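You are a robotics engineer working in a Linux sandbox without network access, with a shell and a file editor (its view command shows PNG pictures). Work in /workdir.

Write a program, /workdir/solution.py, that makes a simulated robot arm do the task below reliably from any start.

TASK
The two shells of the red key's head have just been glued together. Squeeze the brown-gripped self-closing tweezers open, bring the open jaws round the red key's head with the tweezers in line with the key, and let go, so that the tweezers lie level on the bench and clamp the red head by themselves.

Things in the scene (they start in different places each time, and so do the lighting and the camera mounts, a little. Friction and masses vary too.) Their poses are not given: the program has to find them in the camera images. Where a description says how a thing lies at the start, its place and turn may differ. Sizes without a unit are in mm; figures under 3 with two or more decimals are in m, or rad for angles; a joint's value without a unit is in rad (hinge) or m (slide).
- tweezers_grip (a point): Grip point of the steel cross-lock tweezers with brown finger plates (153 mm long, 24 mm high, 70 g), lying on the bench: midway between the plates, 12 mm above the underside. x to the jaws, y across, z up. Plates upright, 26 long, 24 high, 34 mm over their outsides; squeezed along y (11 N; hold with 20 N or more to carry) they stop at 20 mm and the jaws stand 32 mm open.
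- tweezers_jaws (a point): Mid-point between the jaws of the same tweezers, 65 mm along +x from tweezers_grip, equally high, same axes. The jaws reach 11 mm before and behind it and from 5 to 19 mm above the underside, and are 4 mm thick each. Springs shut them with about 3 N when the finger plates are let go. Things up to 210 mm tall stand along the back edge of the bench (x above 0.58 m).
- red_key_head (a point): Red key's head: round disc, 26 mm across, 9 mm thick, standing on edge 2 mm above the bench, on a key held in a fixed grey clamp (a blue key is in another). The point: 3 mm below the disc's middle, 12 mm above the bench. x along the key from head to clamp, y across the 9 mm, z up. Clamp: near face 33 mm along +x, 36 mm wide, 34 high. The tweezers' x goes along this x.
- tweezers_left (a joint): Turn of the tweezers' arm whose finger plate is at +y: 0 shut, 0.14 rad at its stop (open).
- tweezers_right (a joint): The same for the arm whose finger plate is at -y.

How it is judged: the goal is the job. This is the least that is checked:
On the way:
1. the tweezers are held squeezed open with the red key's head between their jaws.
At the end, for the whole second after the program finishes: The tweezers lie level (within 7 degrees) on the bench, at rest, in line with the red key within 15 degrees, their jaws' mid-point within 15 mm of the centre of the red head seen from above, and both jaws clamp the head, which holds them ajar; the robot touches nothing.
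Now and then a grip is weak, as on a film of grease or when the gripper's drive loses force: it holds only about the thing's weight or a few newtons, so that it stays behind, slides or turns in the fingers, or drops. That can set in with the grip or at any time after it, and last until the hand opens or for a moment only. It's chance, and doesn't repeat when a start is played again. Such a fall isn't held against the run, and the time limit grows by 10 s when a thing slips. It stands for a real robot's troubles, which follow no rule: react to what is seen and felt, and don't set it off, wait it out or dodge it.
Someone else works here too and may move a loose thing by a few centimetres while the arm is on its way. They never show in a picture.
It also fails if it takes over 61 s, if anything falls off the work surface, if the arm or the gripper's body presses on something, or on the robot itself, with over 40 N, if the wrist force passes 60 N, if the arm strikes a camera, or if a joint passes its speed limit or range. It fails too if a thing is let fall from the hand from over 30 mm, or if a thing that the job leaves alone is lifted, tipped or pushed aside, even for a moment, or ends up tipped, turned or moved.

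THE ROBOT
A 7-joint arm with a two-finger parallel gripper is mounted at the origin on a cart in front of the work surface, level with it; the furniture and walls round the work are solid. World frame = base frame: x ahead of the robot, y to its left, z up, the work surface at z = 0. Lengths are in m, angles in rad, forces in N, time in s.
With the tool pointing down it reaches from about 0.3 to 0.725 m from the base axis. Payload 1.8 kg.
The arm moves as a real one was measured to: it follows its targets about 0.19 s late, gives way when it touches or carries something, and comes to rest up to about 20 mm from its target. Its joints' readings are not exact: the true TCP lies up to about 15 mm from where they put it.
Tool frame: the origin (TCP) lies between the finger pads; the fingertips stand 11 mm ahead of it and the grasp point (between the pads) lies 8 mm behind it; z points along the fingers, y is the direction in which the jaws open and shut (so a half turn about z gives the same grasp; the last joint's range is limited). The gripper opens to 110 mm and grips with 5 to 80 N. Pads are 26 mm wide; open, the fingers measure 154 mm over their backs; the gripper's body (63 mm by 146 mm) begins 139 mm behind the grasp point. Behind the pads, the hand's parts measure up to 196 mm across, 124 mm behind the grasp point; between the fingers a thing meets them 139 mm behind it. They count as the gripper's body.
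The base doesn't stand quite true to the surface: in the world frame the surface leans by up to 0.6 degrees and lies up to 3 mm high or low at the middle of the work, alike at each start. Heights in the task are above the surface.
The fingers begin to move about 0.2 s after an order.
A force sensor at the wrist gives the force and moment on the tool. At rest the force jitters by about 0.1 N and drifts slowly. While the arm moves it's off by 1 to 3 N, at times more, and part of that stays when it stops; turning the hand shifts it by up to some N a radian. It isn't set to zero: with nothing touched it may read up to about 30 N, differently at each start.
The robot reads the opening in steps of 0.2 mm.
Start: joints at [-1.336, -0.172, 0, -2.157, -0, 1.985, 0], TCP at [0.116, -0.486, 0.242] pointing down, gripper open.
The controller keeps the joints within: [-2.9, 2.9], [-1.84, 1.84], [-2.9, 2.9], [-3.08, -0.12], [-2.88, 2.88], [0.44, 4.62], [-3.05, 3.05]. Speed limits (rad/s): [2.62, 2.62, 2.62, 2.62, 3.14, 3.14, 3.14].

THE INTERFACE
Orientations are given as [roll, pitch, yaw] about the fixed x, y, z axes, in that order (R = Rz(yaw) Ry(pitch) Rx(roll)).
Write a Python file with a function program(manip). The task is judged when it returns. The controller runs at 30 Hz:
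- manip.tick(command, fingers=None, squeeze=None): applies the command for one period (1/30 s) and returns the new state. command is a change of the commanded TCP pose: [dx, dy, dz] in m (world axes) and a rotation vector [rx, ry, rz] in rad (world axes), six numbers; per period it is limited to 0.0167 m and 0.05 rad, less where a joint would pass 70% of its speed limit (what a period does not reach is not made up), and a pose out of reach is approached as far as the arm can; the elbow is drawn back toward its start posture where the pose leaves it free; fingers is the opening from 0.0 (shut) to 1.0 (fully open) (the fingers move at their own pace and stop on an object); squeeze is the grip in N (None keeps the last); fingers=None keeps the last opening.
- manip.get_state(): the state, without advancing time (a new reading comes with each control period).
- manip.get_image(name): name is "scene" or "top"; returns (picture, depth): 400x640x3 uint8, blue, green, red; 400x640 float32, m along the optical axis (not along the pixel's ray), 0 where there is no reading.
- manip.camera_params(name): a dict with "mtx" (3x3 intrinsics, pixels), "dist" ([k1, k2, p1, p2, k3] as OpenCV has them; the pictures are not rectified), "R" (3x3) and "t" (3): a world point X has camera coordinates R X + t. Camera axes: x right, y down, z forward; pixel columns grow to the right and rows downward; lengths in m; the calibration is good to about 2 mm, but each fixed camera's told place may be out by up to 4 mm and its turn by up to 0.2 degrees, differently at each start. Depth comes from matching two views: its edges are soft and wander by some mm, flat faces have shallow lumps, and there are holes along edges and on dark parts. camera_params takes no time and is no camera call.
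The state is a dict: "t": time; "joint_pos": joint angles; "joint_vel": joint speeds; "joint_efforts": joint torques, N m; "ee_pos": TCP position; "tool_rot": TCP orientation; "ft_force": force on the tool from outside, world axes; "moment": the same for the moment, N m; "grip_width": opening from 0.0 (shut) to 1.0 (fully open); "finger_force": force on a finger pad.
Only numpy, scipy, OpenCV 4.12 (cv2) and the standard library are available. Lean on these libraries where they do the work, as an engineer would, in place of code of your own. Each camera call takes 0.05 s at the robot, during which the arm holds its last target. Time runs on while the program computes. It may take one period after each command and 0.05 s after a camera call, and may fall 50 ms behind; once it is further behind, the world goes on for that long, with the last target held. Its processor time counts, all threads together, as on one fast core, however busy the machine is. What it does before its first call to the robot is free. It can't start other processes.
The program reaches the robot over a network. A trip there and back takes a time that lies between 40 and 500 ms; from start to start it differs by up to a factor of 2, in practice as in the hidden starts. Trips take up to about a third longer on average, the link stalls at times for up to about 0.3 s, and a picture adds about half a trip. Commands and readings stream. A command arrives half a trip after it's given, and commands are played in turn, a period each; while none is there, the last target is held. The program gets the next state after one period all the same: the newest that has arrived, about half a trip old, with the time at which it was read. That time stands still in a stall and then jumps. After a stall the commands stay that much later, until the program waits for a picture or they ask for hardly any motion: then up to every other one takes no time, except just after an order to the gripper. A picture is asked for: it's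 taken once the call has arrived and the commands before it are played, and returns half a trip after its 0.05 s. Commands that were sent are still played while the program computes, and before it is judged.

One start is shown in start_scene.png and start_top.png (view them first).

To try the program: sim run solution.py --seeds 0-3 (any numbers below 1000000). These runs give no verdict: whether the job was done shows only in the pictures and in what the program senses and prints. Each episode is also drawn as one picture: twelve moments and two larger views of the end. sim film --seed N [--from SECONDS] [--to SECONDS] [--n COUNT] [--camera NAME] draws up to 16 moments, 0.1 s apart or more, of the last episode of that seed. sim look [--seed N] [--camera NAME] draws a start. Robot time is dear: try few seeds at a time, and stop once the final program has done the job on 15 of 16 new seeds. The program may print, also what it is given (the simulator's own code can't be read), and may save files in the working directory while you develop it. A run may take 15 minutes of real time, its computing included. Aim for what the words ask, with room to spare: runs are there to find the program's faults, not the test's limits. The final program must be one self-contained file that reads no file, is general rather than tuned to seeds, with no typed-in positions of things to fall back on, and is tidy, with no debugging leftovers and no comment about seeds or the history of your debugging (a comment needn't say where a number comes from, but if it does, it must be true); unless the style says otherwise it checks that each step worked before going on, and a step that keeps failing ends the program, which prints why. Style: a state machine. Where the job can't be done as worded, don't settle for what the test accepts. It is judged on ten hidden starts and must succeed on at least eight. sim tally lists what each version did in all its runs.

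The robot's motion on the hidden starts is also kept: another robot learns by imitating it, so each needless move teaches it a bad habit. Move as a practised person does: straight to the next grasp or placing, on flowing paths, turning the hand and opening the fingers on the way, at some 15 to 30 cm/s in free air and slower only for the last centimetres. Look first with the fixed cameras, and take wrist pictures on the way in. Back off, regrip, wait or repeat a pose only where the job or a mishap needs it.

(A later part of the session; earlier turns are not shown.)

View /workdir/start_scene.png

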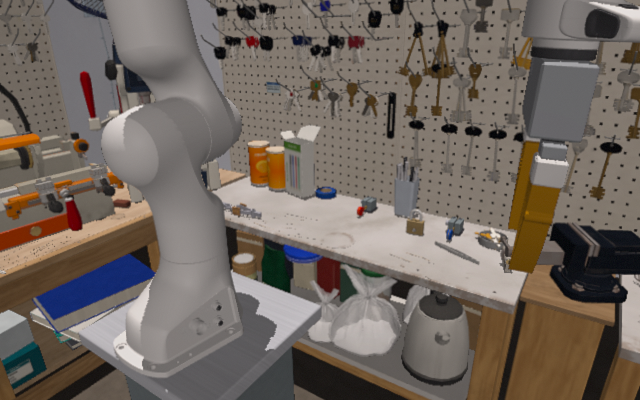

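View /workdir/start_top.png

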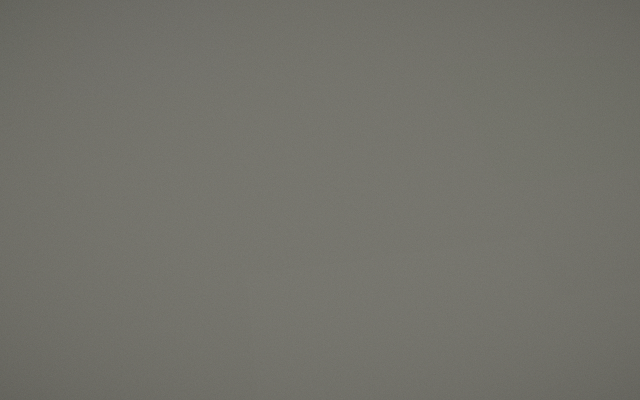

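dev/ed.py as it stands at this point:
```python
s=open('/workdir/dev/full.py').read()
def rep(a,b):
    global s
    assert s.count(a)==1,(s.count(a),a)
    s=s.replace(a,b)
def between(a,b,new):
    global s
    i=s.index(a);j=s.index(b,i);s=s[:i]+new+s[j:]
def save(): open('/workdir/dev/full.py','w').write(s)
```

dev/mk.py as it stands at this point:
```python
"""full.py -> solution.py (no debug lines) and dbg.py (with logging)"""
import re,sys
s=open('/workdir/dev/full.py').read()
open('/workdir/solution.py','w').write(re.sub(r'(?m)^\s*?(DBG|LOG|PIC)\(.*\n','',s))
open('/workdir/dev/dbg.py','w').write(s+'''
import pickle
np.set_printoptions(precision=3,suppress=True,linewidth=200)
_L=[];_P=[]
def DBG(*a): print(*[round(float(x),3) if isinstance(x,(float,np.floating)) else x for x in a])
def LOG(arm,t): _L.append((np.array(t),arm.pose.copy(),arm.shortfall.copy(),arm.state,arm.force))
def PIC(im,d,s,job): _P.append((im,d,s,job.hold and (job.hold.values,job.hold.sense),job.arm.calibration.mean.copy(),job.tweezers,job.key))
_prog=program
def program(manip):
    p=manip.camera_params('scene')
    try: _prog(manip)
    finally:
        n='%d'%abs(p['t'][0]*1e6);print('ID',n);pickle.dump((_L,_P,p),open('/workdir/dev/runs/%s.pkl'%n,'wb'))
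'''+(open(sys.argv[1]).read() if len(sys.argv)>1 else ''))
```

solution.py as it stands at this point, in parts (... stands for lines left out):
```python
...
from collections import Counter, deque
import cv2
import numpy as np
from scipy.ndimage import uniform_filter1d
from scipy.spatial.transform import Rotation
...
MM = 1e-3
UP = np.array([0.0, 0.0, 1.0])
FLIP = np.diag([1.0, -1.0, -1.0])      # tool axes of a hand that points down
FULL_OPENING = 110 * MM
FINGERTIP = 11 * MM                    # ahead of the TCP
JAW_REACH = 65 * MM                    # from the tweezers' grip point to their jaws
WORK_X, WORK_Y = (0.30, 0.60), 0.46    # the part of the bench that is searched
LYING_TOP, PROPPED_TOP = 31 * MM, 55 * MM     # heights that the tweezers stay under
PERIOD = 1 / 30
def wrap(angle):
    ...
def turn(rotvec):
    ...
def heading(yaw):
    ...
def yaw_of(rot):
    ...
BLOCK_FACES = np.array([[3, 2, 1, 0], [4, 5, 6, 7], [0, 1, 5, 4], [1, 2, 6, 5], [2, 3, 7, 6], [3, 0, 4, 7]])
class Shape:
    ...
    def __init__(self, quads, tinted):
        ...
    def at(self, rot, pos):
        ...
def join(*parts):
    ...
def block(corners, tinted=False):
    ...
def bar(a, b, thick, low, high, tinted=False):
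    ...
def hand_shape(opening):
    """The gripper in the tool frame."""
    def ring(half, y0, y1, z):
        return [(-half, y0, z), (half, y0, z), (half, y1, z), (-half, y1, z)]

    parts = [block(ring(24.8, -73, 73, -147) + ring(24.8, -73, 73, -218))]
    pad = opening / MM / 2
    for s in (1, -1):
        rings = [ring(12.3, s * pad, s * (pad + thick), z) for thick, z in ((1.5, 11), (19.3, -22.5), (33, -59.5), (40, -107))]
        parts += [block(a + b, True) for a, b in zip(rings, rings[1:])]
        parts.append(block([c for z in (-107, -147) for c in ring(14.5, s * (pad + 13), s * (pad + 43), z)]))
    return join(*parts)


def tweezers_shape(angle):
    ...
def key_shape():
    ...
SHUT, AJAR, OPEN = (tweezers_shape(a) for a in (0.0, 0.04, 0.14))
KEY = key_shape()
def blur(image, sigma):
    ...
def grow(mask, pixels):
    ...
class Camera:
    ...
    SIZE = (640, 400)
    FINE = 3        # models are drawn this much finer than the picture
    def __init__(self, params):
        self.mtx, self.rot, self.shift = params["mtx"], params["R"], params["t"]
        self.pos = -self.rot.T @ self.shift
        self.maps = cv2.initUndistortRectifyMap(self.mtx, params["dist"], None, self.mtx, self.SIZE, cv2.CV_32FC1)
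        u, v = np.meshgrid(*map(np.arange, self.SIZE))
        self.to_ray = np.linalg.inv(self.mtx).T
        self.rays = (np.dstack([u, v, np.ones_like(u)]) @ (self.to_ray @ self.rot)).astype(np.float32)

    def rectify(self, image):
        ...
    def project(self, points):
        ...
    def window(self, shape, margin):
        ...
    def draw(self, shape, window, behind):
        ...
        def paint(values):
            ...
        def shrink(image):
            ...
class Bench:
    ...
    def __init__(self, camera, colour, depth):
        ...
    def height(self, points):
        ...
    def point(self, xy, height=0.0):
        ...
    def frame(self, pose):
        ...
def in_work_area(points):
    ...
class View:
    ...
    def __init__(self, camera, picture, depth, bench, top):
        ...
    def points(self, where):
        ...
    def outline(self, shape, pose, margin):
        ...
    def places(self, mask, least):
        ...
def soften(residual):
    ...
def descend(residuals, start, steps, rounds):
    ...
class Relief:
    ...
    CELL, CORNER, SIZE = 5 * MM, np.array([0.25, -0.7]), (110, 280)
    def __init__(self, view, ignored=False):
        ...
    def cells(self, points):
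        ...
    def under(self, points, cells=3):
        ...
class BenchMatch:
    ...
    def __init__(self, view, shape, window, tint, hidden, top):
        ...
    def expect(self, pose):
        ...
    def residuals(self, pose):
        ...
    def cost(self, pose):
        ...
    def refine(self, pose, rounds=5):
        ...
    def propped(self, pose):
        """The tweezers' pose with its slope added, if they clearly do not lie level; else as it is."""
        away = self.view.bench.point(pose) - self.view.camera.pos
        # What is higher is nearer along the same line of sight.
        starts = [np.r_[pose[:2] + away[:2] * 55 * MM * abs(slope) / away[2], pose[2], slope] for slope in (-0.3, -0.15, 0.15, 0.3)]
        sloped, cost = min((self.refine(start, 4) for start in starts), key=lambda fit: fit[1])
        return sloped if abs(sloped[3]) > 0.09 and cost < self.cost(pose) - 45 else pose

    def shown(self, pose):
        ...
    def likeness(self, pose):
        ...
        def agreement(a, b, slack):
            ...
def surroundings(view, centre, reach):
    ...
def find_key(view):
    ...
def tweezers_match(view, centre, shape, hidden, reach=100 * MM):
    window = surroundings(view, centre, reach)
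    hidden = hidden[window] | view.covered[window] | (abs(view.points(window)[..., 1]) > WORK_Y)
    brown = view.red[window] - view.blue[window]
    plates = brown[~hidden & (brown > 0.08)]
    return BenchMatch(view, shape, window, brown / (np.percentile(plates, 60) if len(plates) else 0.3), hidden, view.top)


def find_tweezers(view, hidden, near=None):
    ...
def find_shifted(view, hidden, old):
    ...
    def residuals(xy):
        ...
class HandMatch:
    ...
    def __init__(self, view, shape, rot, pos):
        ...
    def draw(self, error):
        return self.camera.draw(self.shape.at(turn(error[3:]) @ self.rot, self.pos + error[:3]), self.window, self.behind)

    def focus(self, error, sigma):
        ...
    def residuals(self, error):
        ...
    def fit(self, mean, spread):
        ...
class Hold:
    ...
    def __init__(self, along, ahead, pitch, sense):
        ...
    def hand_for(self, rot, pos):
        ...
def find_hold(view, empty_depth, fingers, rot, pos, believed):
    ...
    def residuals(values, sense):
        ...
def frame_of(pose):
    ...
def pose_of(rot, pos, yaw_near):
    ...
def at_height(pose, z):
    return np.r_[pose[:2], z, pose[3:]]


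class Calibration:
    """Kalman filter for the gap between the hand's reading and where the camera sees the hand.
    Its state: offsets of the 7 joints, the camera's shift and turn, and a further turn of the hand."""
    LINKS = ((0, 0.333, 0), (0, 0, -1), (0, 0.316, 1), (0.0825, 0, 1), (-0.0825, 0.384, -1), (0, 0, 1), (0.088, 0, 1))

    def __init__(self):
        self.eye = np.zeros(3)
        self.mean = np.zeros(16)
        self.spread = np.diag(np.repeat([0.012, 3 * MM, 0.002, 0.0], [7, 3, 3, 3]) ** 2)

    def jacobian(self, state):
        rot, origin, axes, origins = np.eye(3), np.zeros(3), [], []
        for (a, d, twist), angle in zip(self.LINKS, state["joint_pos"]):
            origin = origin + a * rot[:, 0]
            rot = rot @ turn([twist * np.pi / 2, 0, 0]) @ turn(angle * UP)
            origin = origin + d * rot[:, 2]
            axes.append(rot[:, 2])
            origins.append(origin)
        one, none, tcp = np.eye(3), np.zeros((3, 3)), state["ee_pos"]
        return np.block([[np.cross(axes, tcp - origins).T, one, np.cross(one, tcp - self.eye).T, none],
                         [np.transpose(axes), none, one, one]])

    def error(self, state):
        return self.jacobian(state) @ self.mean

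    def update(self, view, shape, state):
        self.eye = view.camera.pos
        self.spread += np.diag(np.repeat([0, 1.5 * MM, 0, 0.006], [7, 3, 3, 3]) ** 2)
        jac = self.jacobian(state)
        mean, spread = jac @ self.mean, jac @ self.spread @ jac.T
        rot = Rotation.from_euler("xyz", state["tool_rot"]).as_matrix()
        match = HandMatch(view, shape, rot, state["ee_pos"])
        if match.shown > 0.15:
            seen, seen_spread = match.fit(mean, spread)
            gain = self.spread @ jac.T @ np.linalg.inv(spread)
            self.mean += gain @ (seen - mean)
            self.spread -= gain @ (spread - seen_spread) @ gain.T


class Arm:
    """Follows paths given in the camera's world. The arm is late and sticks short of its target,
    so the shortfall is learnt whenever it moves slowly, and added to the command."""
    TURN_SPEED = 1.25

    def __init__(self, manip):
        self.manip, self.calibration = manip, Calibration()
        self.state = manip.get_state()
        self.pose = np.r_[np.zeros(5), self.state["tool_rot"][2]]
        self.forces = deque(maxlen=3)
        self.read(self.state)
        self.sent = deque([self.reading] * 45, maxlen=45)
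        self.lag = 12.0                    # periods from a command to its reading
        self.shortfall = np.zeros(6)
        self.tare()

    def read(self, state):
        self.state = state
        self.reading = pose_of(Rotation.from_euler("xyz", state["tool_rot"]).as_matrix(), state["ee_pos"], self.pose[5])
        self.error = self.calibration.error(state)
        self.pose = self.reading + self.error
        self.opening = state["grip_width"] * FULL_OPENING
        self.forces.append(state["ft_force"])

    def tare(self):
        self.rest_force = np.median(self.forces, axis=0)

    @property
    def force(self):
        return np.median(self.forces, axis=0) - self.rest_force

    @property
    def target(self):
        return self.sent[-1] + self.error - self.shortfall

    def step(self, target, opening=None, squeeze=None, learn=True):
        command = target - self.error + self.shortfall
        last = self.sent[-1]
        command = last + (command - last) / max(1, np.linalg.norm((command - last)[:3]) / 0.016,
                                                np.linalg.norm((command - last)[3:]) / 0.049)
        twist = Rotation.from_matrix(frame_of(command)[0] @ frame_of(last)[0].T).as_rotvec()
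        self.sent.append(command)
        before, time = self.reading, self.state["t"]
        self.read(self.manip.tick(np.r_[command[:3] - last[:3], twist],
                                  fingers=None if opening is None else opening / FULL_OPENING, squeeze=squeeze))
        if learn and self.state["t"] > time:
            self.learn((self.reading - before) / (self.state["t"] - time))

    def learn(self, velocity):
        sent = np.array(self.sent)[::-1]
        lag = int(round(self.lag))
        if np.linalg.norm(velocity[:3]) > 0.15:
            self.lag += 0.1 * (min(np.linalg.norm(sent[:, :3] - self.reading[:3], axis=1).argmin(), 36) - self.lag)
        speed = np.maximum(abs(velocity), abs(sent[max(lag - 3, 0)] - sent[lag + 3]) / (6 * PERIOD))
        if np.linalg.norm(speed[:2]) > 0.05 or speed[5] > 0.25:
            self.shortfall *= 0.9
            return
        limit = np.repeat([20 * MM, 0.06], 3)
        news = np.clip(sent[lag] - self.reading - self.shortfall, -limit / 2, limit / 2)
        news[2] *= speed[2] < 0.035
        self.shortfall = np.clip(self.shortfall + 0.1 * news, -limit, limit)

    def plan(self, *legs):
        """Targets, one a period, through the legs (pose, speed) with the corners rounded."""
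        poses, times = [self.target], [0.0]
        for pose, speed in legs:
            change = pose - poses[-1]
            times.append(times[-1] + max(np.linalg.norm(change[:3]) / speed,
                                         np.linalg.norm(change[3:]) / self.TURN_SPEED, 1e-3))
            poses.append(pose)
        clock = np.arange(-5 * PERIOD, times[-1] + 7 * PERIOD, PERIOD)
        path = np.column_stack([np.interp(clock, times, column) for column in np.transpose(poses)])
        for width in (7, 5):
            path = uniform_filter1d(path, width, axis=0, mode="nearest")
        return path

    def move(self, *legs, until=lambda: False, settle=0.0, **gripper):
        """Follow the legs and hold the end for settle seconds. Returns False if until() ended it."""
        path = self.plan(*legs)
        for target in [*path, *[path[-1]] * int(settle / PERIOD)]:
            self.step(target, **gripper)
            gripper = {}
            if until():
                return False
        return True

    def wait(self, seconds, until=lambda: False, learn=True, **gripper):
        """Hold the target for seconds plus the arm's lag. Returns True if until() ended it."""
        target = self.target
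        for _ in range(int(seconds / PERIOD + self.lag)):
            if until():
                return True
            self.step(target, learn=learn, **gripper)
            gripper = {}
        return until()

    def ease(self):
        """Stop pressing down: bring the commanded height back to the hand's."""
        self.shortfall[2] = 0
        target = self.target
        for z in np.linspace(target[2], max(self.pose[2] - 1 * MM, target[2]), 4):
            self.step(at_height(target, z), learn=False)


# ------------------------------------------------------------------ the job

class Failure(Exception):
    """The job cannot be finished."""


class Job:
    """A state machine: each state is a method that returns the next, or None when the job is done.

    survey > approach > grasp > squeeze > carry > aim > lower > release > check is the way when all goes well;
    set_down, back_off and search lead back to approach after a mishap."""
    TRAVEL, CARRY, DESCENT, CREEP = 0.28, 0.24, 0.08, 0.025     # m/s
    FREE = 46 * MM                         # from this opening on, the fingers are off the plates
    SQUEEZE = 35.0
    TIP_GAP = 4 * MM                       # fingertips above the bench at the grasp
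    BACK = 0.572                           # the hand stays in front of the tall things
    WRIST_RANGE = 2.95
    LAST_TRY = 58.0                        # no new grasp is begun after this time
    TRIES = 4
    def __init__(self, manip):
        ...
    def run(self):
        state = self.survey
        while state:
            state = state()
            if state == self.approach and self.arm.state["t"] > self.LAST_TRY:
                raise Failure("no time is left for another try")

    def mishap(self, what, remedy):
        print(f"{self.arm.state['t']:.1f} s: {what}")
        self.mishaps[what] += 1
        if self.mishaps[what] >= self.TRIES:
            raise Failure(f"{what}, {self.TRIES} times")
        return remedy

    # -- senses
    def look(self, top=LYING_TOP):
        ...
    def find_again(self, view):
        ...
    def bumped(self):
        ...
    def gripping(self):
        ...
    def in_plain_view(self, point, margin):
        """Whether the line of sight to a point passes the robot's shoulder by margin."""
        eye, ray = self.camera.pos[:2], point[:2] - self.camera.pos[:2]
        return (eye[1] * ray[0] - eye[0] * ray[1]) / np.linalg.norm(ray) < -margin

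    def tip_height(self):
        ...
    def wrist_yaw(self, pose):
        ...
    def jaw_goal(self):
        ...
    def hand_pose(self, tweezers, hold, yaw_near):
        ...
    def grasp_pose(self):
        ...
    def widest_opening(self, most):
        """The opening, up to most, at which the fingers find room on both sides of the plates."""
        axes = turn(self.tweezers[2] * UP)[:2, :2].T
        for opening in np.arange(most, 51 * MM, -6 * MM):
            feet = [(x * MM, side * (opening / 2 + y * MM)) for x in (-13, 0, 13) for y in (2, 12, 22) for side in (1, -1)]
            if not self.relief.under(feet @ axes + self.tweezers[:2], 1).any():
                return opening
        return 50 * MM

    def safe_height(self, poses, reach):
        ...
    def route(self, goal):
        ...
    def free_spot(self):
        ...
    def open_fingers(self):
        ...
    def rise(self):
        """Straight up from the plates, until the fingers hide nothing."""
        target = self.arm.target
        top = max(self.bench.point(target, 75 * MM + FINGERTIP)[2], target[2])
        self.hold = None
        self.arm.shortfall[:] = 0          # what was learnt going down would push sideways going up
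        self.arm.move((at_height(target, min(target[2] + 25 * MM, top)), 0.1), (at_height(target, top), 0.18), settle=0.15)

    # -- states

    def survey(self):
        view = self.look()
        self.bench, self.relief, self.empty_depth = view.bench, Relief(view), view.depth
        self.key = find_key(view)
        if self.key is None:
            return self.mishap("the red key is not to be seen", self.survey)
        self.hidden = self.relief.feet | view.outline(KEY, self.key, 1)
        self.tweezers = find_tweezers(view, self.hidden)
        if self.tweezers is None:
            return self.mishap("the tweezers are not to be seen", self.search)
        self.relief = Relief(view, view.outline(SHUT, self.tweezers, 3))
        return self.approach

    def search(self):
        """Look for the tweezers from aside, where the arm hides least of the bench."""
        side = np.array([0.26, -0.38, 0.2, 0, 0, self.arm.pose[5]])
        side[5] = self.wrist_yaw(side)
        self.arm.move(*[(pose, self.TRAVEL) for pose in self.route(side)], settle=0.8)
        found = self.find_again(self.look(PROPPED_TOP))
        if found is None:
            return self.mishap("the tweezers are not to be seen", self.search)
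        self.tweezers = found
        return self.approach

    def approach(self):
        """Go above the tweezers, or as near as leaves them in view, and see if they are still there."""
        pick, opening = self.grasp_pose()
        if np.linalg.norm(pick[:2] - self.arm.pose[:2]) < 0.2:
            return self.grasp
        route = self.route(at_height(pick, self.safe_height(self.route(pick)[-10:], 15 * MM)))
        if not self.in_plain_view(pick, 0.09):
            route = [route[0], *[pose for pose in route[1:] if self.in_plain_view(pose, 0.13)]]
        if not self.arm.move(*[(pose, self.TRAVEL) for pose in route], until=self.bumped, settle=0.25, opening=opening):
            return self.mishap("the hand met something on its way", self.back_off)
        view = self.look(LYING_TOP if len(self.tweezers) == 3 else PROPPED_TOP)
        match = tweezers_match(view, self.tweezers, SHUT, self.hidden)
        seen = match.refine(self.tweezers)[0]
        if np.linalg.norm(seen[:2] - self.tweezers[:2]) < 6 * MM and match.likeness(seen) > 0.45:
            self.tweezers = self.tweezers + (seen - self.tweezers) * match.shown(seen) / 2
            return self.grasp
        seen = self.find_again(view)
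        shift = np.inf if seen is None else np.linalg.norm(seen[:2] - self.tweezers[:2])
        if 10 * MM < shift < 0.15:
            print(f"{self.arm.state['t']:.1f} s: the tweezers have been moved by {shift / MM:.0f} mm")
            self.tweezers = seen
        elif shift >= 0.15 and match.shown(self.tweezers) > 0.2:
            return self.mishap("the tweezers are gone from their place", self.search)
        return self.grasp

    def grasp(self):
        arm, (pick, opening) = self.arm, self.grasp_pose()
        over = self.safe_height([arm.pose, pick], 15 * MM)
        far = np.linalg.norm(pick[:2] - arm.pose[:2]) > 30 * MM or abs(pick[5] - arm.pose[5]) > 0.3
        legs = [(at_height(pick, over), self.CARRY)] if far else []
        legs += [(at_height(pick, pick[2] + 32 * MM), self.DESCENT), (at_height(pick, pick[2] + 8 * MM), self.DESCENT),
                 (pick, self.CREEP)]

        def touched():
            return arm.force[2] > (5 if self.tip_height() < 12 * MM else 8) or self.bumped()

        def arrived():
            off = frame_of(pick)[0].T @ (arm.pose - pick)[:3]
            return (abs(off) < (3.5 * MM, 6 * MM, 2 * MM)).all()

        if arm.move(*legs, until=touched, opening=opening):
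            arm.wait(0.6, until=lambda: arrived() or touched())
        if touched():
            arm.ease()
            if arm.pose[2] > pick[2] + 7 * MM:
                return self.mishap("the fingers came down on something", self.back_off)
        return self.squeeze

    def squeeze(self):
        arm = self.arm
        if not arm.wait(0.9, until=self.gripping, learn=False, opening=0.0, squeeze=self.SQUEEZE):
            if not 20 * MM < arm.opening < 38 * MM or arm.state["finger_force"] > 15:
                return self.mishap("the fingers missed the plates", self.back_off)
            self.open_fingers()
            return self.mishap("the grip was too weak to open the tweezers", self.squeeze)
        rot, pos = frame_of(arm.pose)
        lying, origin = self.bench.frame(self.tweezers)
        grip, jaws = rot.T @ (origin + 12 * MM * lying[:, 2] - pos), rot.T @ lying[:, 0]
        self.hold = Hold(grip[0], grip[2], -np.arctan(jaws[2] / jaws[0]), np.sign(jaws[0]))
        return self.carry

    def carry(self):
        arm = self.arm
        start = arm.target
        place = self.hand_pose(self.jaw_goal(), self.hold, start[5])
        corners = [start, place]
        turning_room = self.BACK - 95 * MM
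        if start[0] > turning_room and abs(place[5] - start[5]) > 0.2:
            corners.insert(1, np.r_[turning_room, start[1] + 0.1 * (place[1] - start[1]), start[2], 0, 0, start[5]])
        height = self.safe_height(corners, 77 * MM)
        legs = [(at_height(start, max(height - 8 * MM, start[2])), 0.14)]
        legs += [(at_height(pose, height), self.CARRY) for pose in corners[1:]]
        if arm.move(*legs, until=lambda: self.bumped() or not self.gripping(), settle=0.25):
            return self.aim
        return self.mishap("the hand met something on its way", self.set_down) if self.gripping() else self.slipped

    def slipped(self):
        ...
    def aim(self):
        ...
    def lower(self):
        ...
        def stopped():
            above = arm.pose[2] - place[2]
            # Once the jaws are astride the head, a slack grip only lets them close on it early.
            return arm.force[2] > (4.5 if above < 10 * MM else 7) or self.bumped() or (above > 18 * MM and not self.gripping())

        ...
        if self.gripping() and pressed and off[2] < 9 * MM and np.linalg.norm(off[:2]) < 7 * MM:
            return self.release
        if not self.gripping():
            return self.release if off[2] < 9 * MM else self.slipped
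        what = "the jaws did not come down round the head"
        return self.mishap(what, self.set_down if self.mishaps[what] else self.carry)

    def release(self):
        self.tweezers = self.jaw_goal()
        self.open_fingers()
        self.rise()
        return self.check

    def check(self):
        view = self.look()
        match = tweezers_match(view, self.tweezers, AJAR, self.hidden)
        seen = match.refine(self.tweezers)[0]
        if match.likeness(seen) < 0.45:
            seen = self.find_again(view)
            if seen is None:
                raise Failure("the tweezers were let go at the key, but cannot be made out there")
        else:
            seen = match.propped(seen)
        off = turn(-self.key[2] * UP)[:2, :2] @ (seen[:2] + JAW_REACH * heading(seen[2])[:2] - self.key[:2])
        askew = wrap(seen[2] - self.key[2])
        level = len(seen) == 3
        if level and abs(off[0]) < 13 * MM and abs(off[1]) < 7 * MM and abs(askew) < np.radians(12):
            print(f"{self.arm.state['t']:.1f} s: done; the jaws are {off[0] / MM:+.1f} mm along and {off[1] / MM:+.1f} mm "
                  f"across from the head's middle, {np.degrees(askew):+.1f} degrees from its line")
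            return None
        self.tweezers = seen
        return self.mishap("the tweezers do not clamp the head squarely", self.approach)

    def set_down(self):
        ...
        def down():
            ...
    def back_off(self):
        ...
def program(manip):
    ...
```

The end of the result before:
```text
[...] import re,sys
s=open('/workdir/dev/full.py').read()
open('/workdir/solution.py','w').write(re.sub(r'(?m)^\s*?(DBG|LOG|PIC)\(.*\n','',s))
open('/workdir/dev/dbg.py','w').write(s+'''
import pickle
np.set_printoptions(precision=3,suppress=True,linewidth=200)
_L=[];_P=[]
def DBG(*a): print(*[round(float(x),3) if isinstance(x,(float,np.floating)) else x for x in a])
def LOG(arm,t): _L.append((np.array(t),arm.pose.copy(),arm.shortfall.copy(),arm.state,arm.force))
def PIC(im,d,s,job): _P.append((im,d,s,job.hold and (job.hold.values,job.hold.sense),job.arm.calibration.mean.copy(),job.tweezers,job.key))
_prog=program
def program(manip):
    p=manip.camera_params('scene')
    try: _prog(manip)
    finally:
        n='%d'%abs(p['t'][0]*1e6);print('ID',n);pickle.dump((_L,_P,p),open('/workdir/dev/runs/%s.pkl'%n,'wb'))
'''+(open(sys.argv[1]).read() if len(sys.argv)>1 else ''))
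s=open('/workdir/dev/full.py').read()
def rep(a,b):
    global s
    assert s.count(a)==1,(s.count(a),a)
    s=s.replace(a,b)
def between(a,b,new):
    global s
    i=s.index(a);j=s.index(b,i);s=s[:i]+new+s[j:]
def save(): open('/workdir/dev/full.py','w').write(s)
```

```bash
cd /workdir/dev; cat > t.py <<'EOF'
from ed import *
rep('''        rings = [ring(12.3, s * pad, s * (pad + thick), z) for thick, z in ((1.5, 11), (19.3, -22.5), (33, -59.5), (40, -107))]
''','''        rings = [ring(12.3, s * pad, s * (pad + thick), z)
                 for thick, z in ((1.5, 11), (19.3, -22.5), (33, -59.5), (40, -107))]
''')
rep('''        self.to_ray = np.linalg.inv(self.mtx).T
        self.rays = (np.dstack([u, v, np.ones_like(u)]) @ (self.to_ray @ self.rot)).astype(np.float32)''','''        to_ray = np.linalg.inv(self.mtx).T @ self.rot
        self.rays = (np.dstack([u, v, np.ones_like(u)]) @ to_ray).astype(np.float32)''')
rep('''pose[2], slope] for slope in (-0.3, -0.15, 0.15, 0.3)]''','''pose[2], slope]
                  for slope in (-0.3, -0.15, 0.15, 0.3)]''')
rep('''    return BenchMatch(view, shape, window, brown / (np.percentile(plates, 60) if len(plates) else 0.3), hidden, view.top)''','''    tint = brown / (np.percentile(plates, 60) if len(plates) else 0.3)
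    return BenchMatch(view, shape, window, tint, hidden, view.top)''')
rep('''        return self.camera.draw(self.shape.at(turn(error[3:]) @ self.rot, self.pos + error[:3]), self.window, self.behind)''','''        placed = self.shape.at(turn(error[3:]) @ self.rot, self.pos + error[:3])
        return self.camera.draw(placed, self.window, self.behind)''')
rep('''y * MM)) for x in (-13, 0, 13) for y in''','''y * MM))
                    for x in (-13, 0, 13) for y in''')
rep('''        self.arm.move((at_height(target, min(target[2] + 25 * MM, top)), 0.1), (at_height(target, top), 0.18), settle=0.15)''','''        clear = min(target[2] + 25 * MM, top)
        self.arm.move((at_height(target, clear), 0.1), (at_height(target, top), 0.18), settle=0.15)''')
rep('''            return arm.force[2] > (4.5 if above < 10 * MM else 7) or self.bumped() or (above > 18 * MM and not self.gripping())''','''            slack = above > 18 * MM and not self.gripping()
            return slack or arm.force[2] > (4.5 if above < 10 * MM else 7) or self.bumped()''')
rep('''            print(f"{self.arm.state['t']:.1f} s: done; the jaws are {off[0] / MM:+.1f} mm along and {off[1] / MM:+.1f} mm "
                  f"across from the head's middle, {np.degrees(askew):+.1f} degrees from its line")''','''            self.say(f"done; the jaws are {off[0] / MM:+.1f} mm along and {off[1] / MM:+.1f} mm across from "
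                     f"the head's middle, {np.degrees(askew):+.1f} degrees from its line")''')
rep('''            print(f"{self.arm.state['t']:.1f} s: the tweezers have been moved by {shift / MM:.0f} mm")''','''            self.say(f"the tweezers have been moved by {shift / MM:.0f} mm")''')
rep('''    def mishap(self, what, remedy):
        print(f"{self.arm.state['t']:.1f} s: {what}")
''','''    def say(self, what):
        print(f"{self.arm.state['t']:.1f} s: {what}")

    def mishap(self, what, remedy):
        """Report what went wrong and return the state that mends it, unless it keeps happening."""
        self.say(what)
''')
rep('''passes the robot's shoulder by margin."""''','''passes the robot's base axis by margin."""''')
rep('''    LINKS = ((0, 0.333''','''    # Per joint: link length, link offset and twist in quarter turns (modified Denavit-Hartenberg).
    LINKS = ((0, 0.333''')
rep('''    WRIST_RANGE = 2.95
''','''    LOOKOUT = (0.26, -0.38, 0.2)           # with the hand here, the arm hides little of the bench
    WRIST_RANGE = 2.95
''')
rep('''        """Look for the tweezers from aside, where the arm hides least of the bench."""
        side = np.array([0.26, -0.38, 0.2, 0, 0, self.arm.pose[5]])''','''        """Take the arm out of the camera's way and look for the tweezers all over the bench."""
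        side = np.array([*self.LOOKOUT, 0, 0, self.arm.pose[5]])''')
rep('''    set_down, back_off and search lead back to approach after a mishap."""''','''    slipped, set_down, back_off and search lead back to it after a mishap."""''')
rep('''    def survey(self):
''','''    def survey(self):
        """Find the bench, the red key, the tweezers and whatever else stands about."""
''')
rep('''    def grasp(self):
''','''    def grasp(self):
        """Bring the open fingers down on both sides of the plates."""
''')
rep('''    def squeeze(self):
''','''    def squeeze(self):
        """Press the plates to their stop, which opens the jaws."""
''')
rep('''    def carry(self):
''','''    def carry(self):
        """Lift the open tweezers and bring them above the head, in line with the key."""
''')
rep('''    def release(self):
''','''    def release(self):
        """Let the jaws close on the head and take the hand away."""
''')
rep('''    def check(self):
''','''    def check(self):
        """See that the tweezers lie level and in line, with their jaws on the head."""
''')
save()
EOF
python3 t.py; grep -n to_ray full.py; python3 mk.py; cd ..; awk 'length>120' solution.py; grep -nE "DBG|LOG|PIC|seed" solution.py; python3 -m pyflakes solution.py 2>&1 | head; python3 -c "import solution"; sim run solution.py --seeds 200-203
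```

```text
142:        to_ray = np.linalg.inv(self.mtx).T @ self.rot
143:        self.rays = (np.dstack([u, v, np.ones_like(u)]) @ to_ray).astype(np.float32)
seed 200: ran (14.55 s, 0.44 s of it while the program computed)
  peaks (forces smoothed over 0.04 s; joint_speed as a share of its limit): {'wrist_N': 9.78, 'joint_speed': 0.22}
  printed:
    13.1 s: done; the jaws are +0.3 mm along and +0.1 mm across from the head's middle, +1.8 degrees from its line
seed 201: ran (15.32 s, 0.41 s of it while the program computed)
  peaks (forces smoothed over 0.04 s; joint_speed as a share of its limit): {'wrist_N': 7.95, 'joint_speed': 0.21}
  printed:
    13.8 s: done; the jaws are -2.1 mm along and -2.5 mm across from the head's middle, +0.9 degrees from its line
seed 202: ran (15.28 s, 0.54 s of it while the program computed)
  peaks (forces smoothed over 0.04 s; joint_speed as a share of its limit): {'wrist_N': 9.27, 'joint_speed': 0.18}
  printed:
    13.8 s: done; the jaws are -0.1 mm along and +0.1 mm across from the head's middle, +1.9 degrees from its line
seed 203: ran (15.81 s, 0.56 s of it while the program computed)
  peaks (forces smoothed over 0.04 s; joint_speed as a share of its limit): {'wrist_N': 8.54, 'joint_speed': 0.23}; upsets: ['tweezers was moved 23 mm at 3.8 s']
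  printed:
    4.4 s: the tweezers have been moved by 24 mm
    14.3 s: done; the jaws are -6.0 mm along and +2.4 mm across from the head's middle, +8.4 degrees from its line
seed 200 drawn, picture: /workdir/pics/film_65_200.png
seed 201 drawn, picture: /workdir/pics/film_65_201.png
seed 202 drawn, picture: /workdir/pics/film_65_202.png
seed 203 drawn, picture: /workdir/pics/film_65_203.png
4 run
```

View /workdir/pics/film_65_203.png

View /workdir/pics/film_65_200.png

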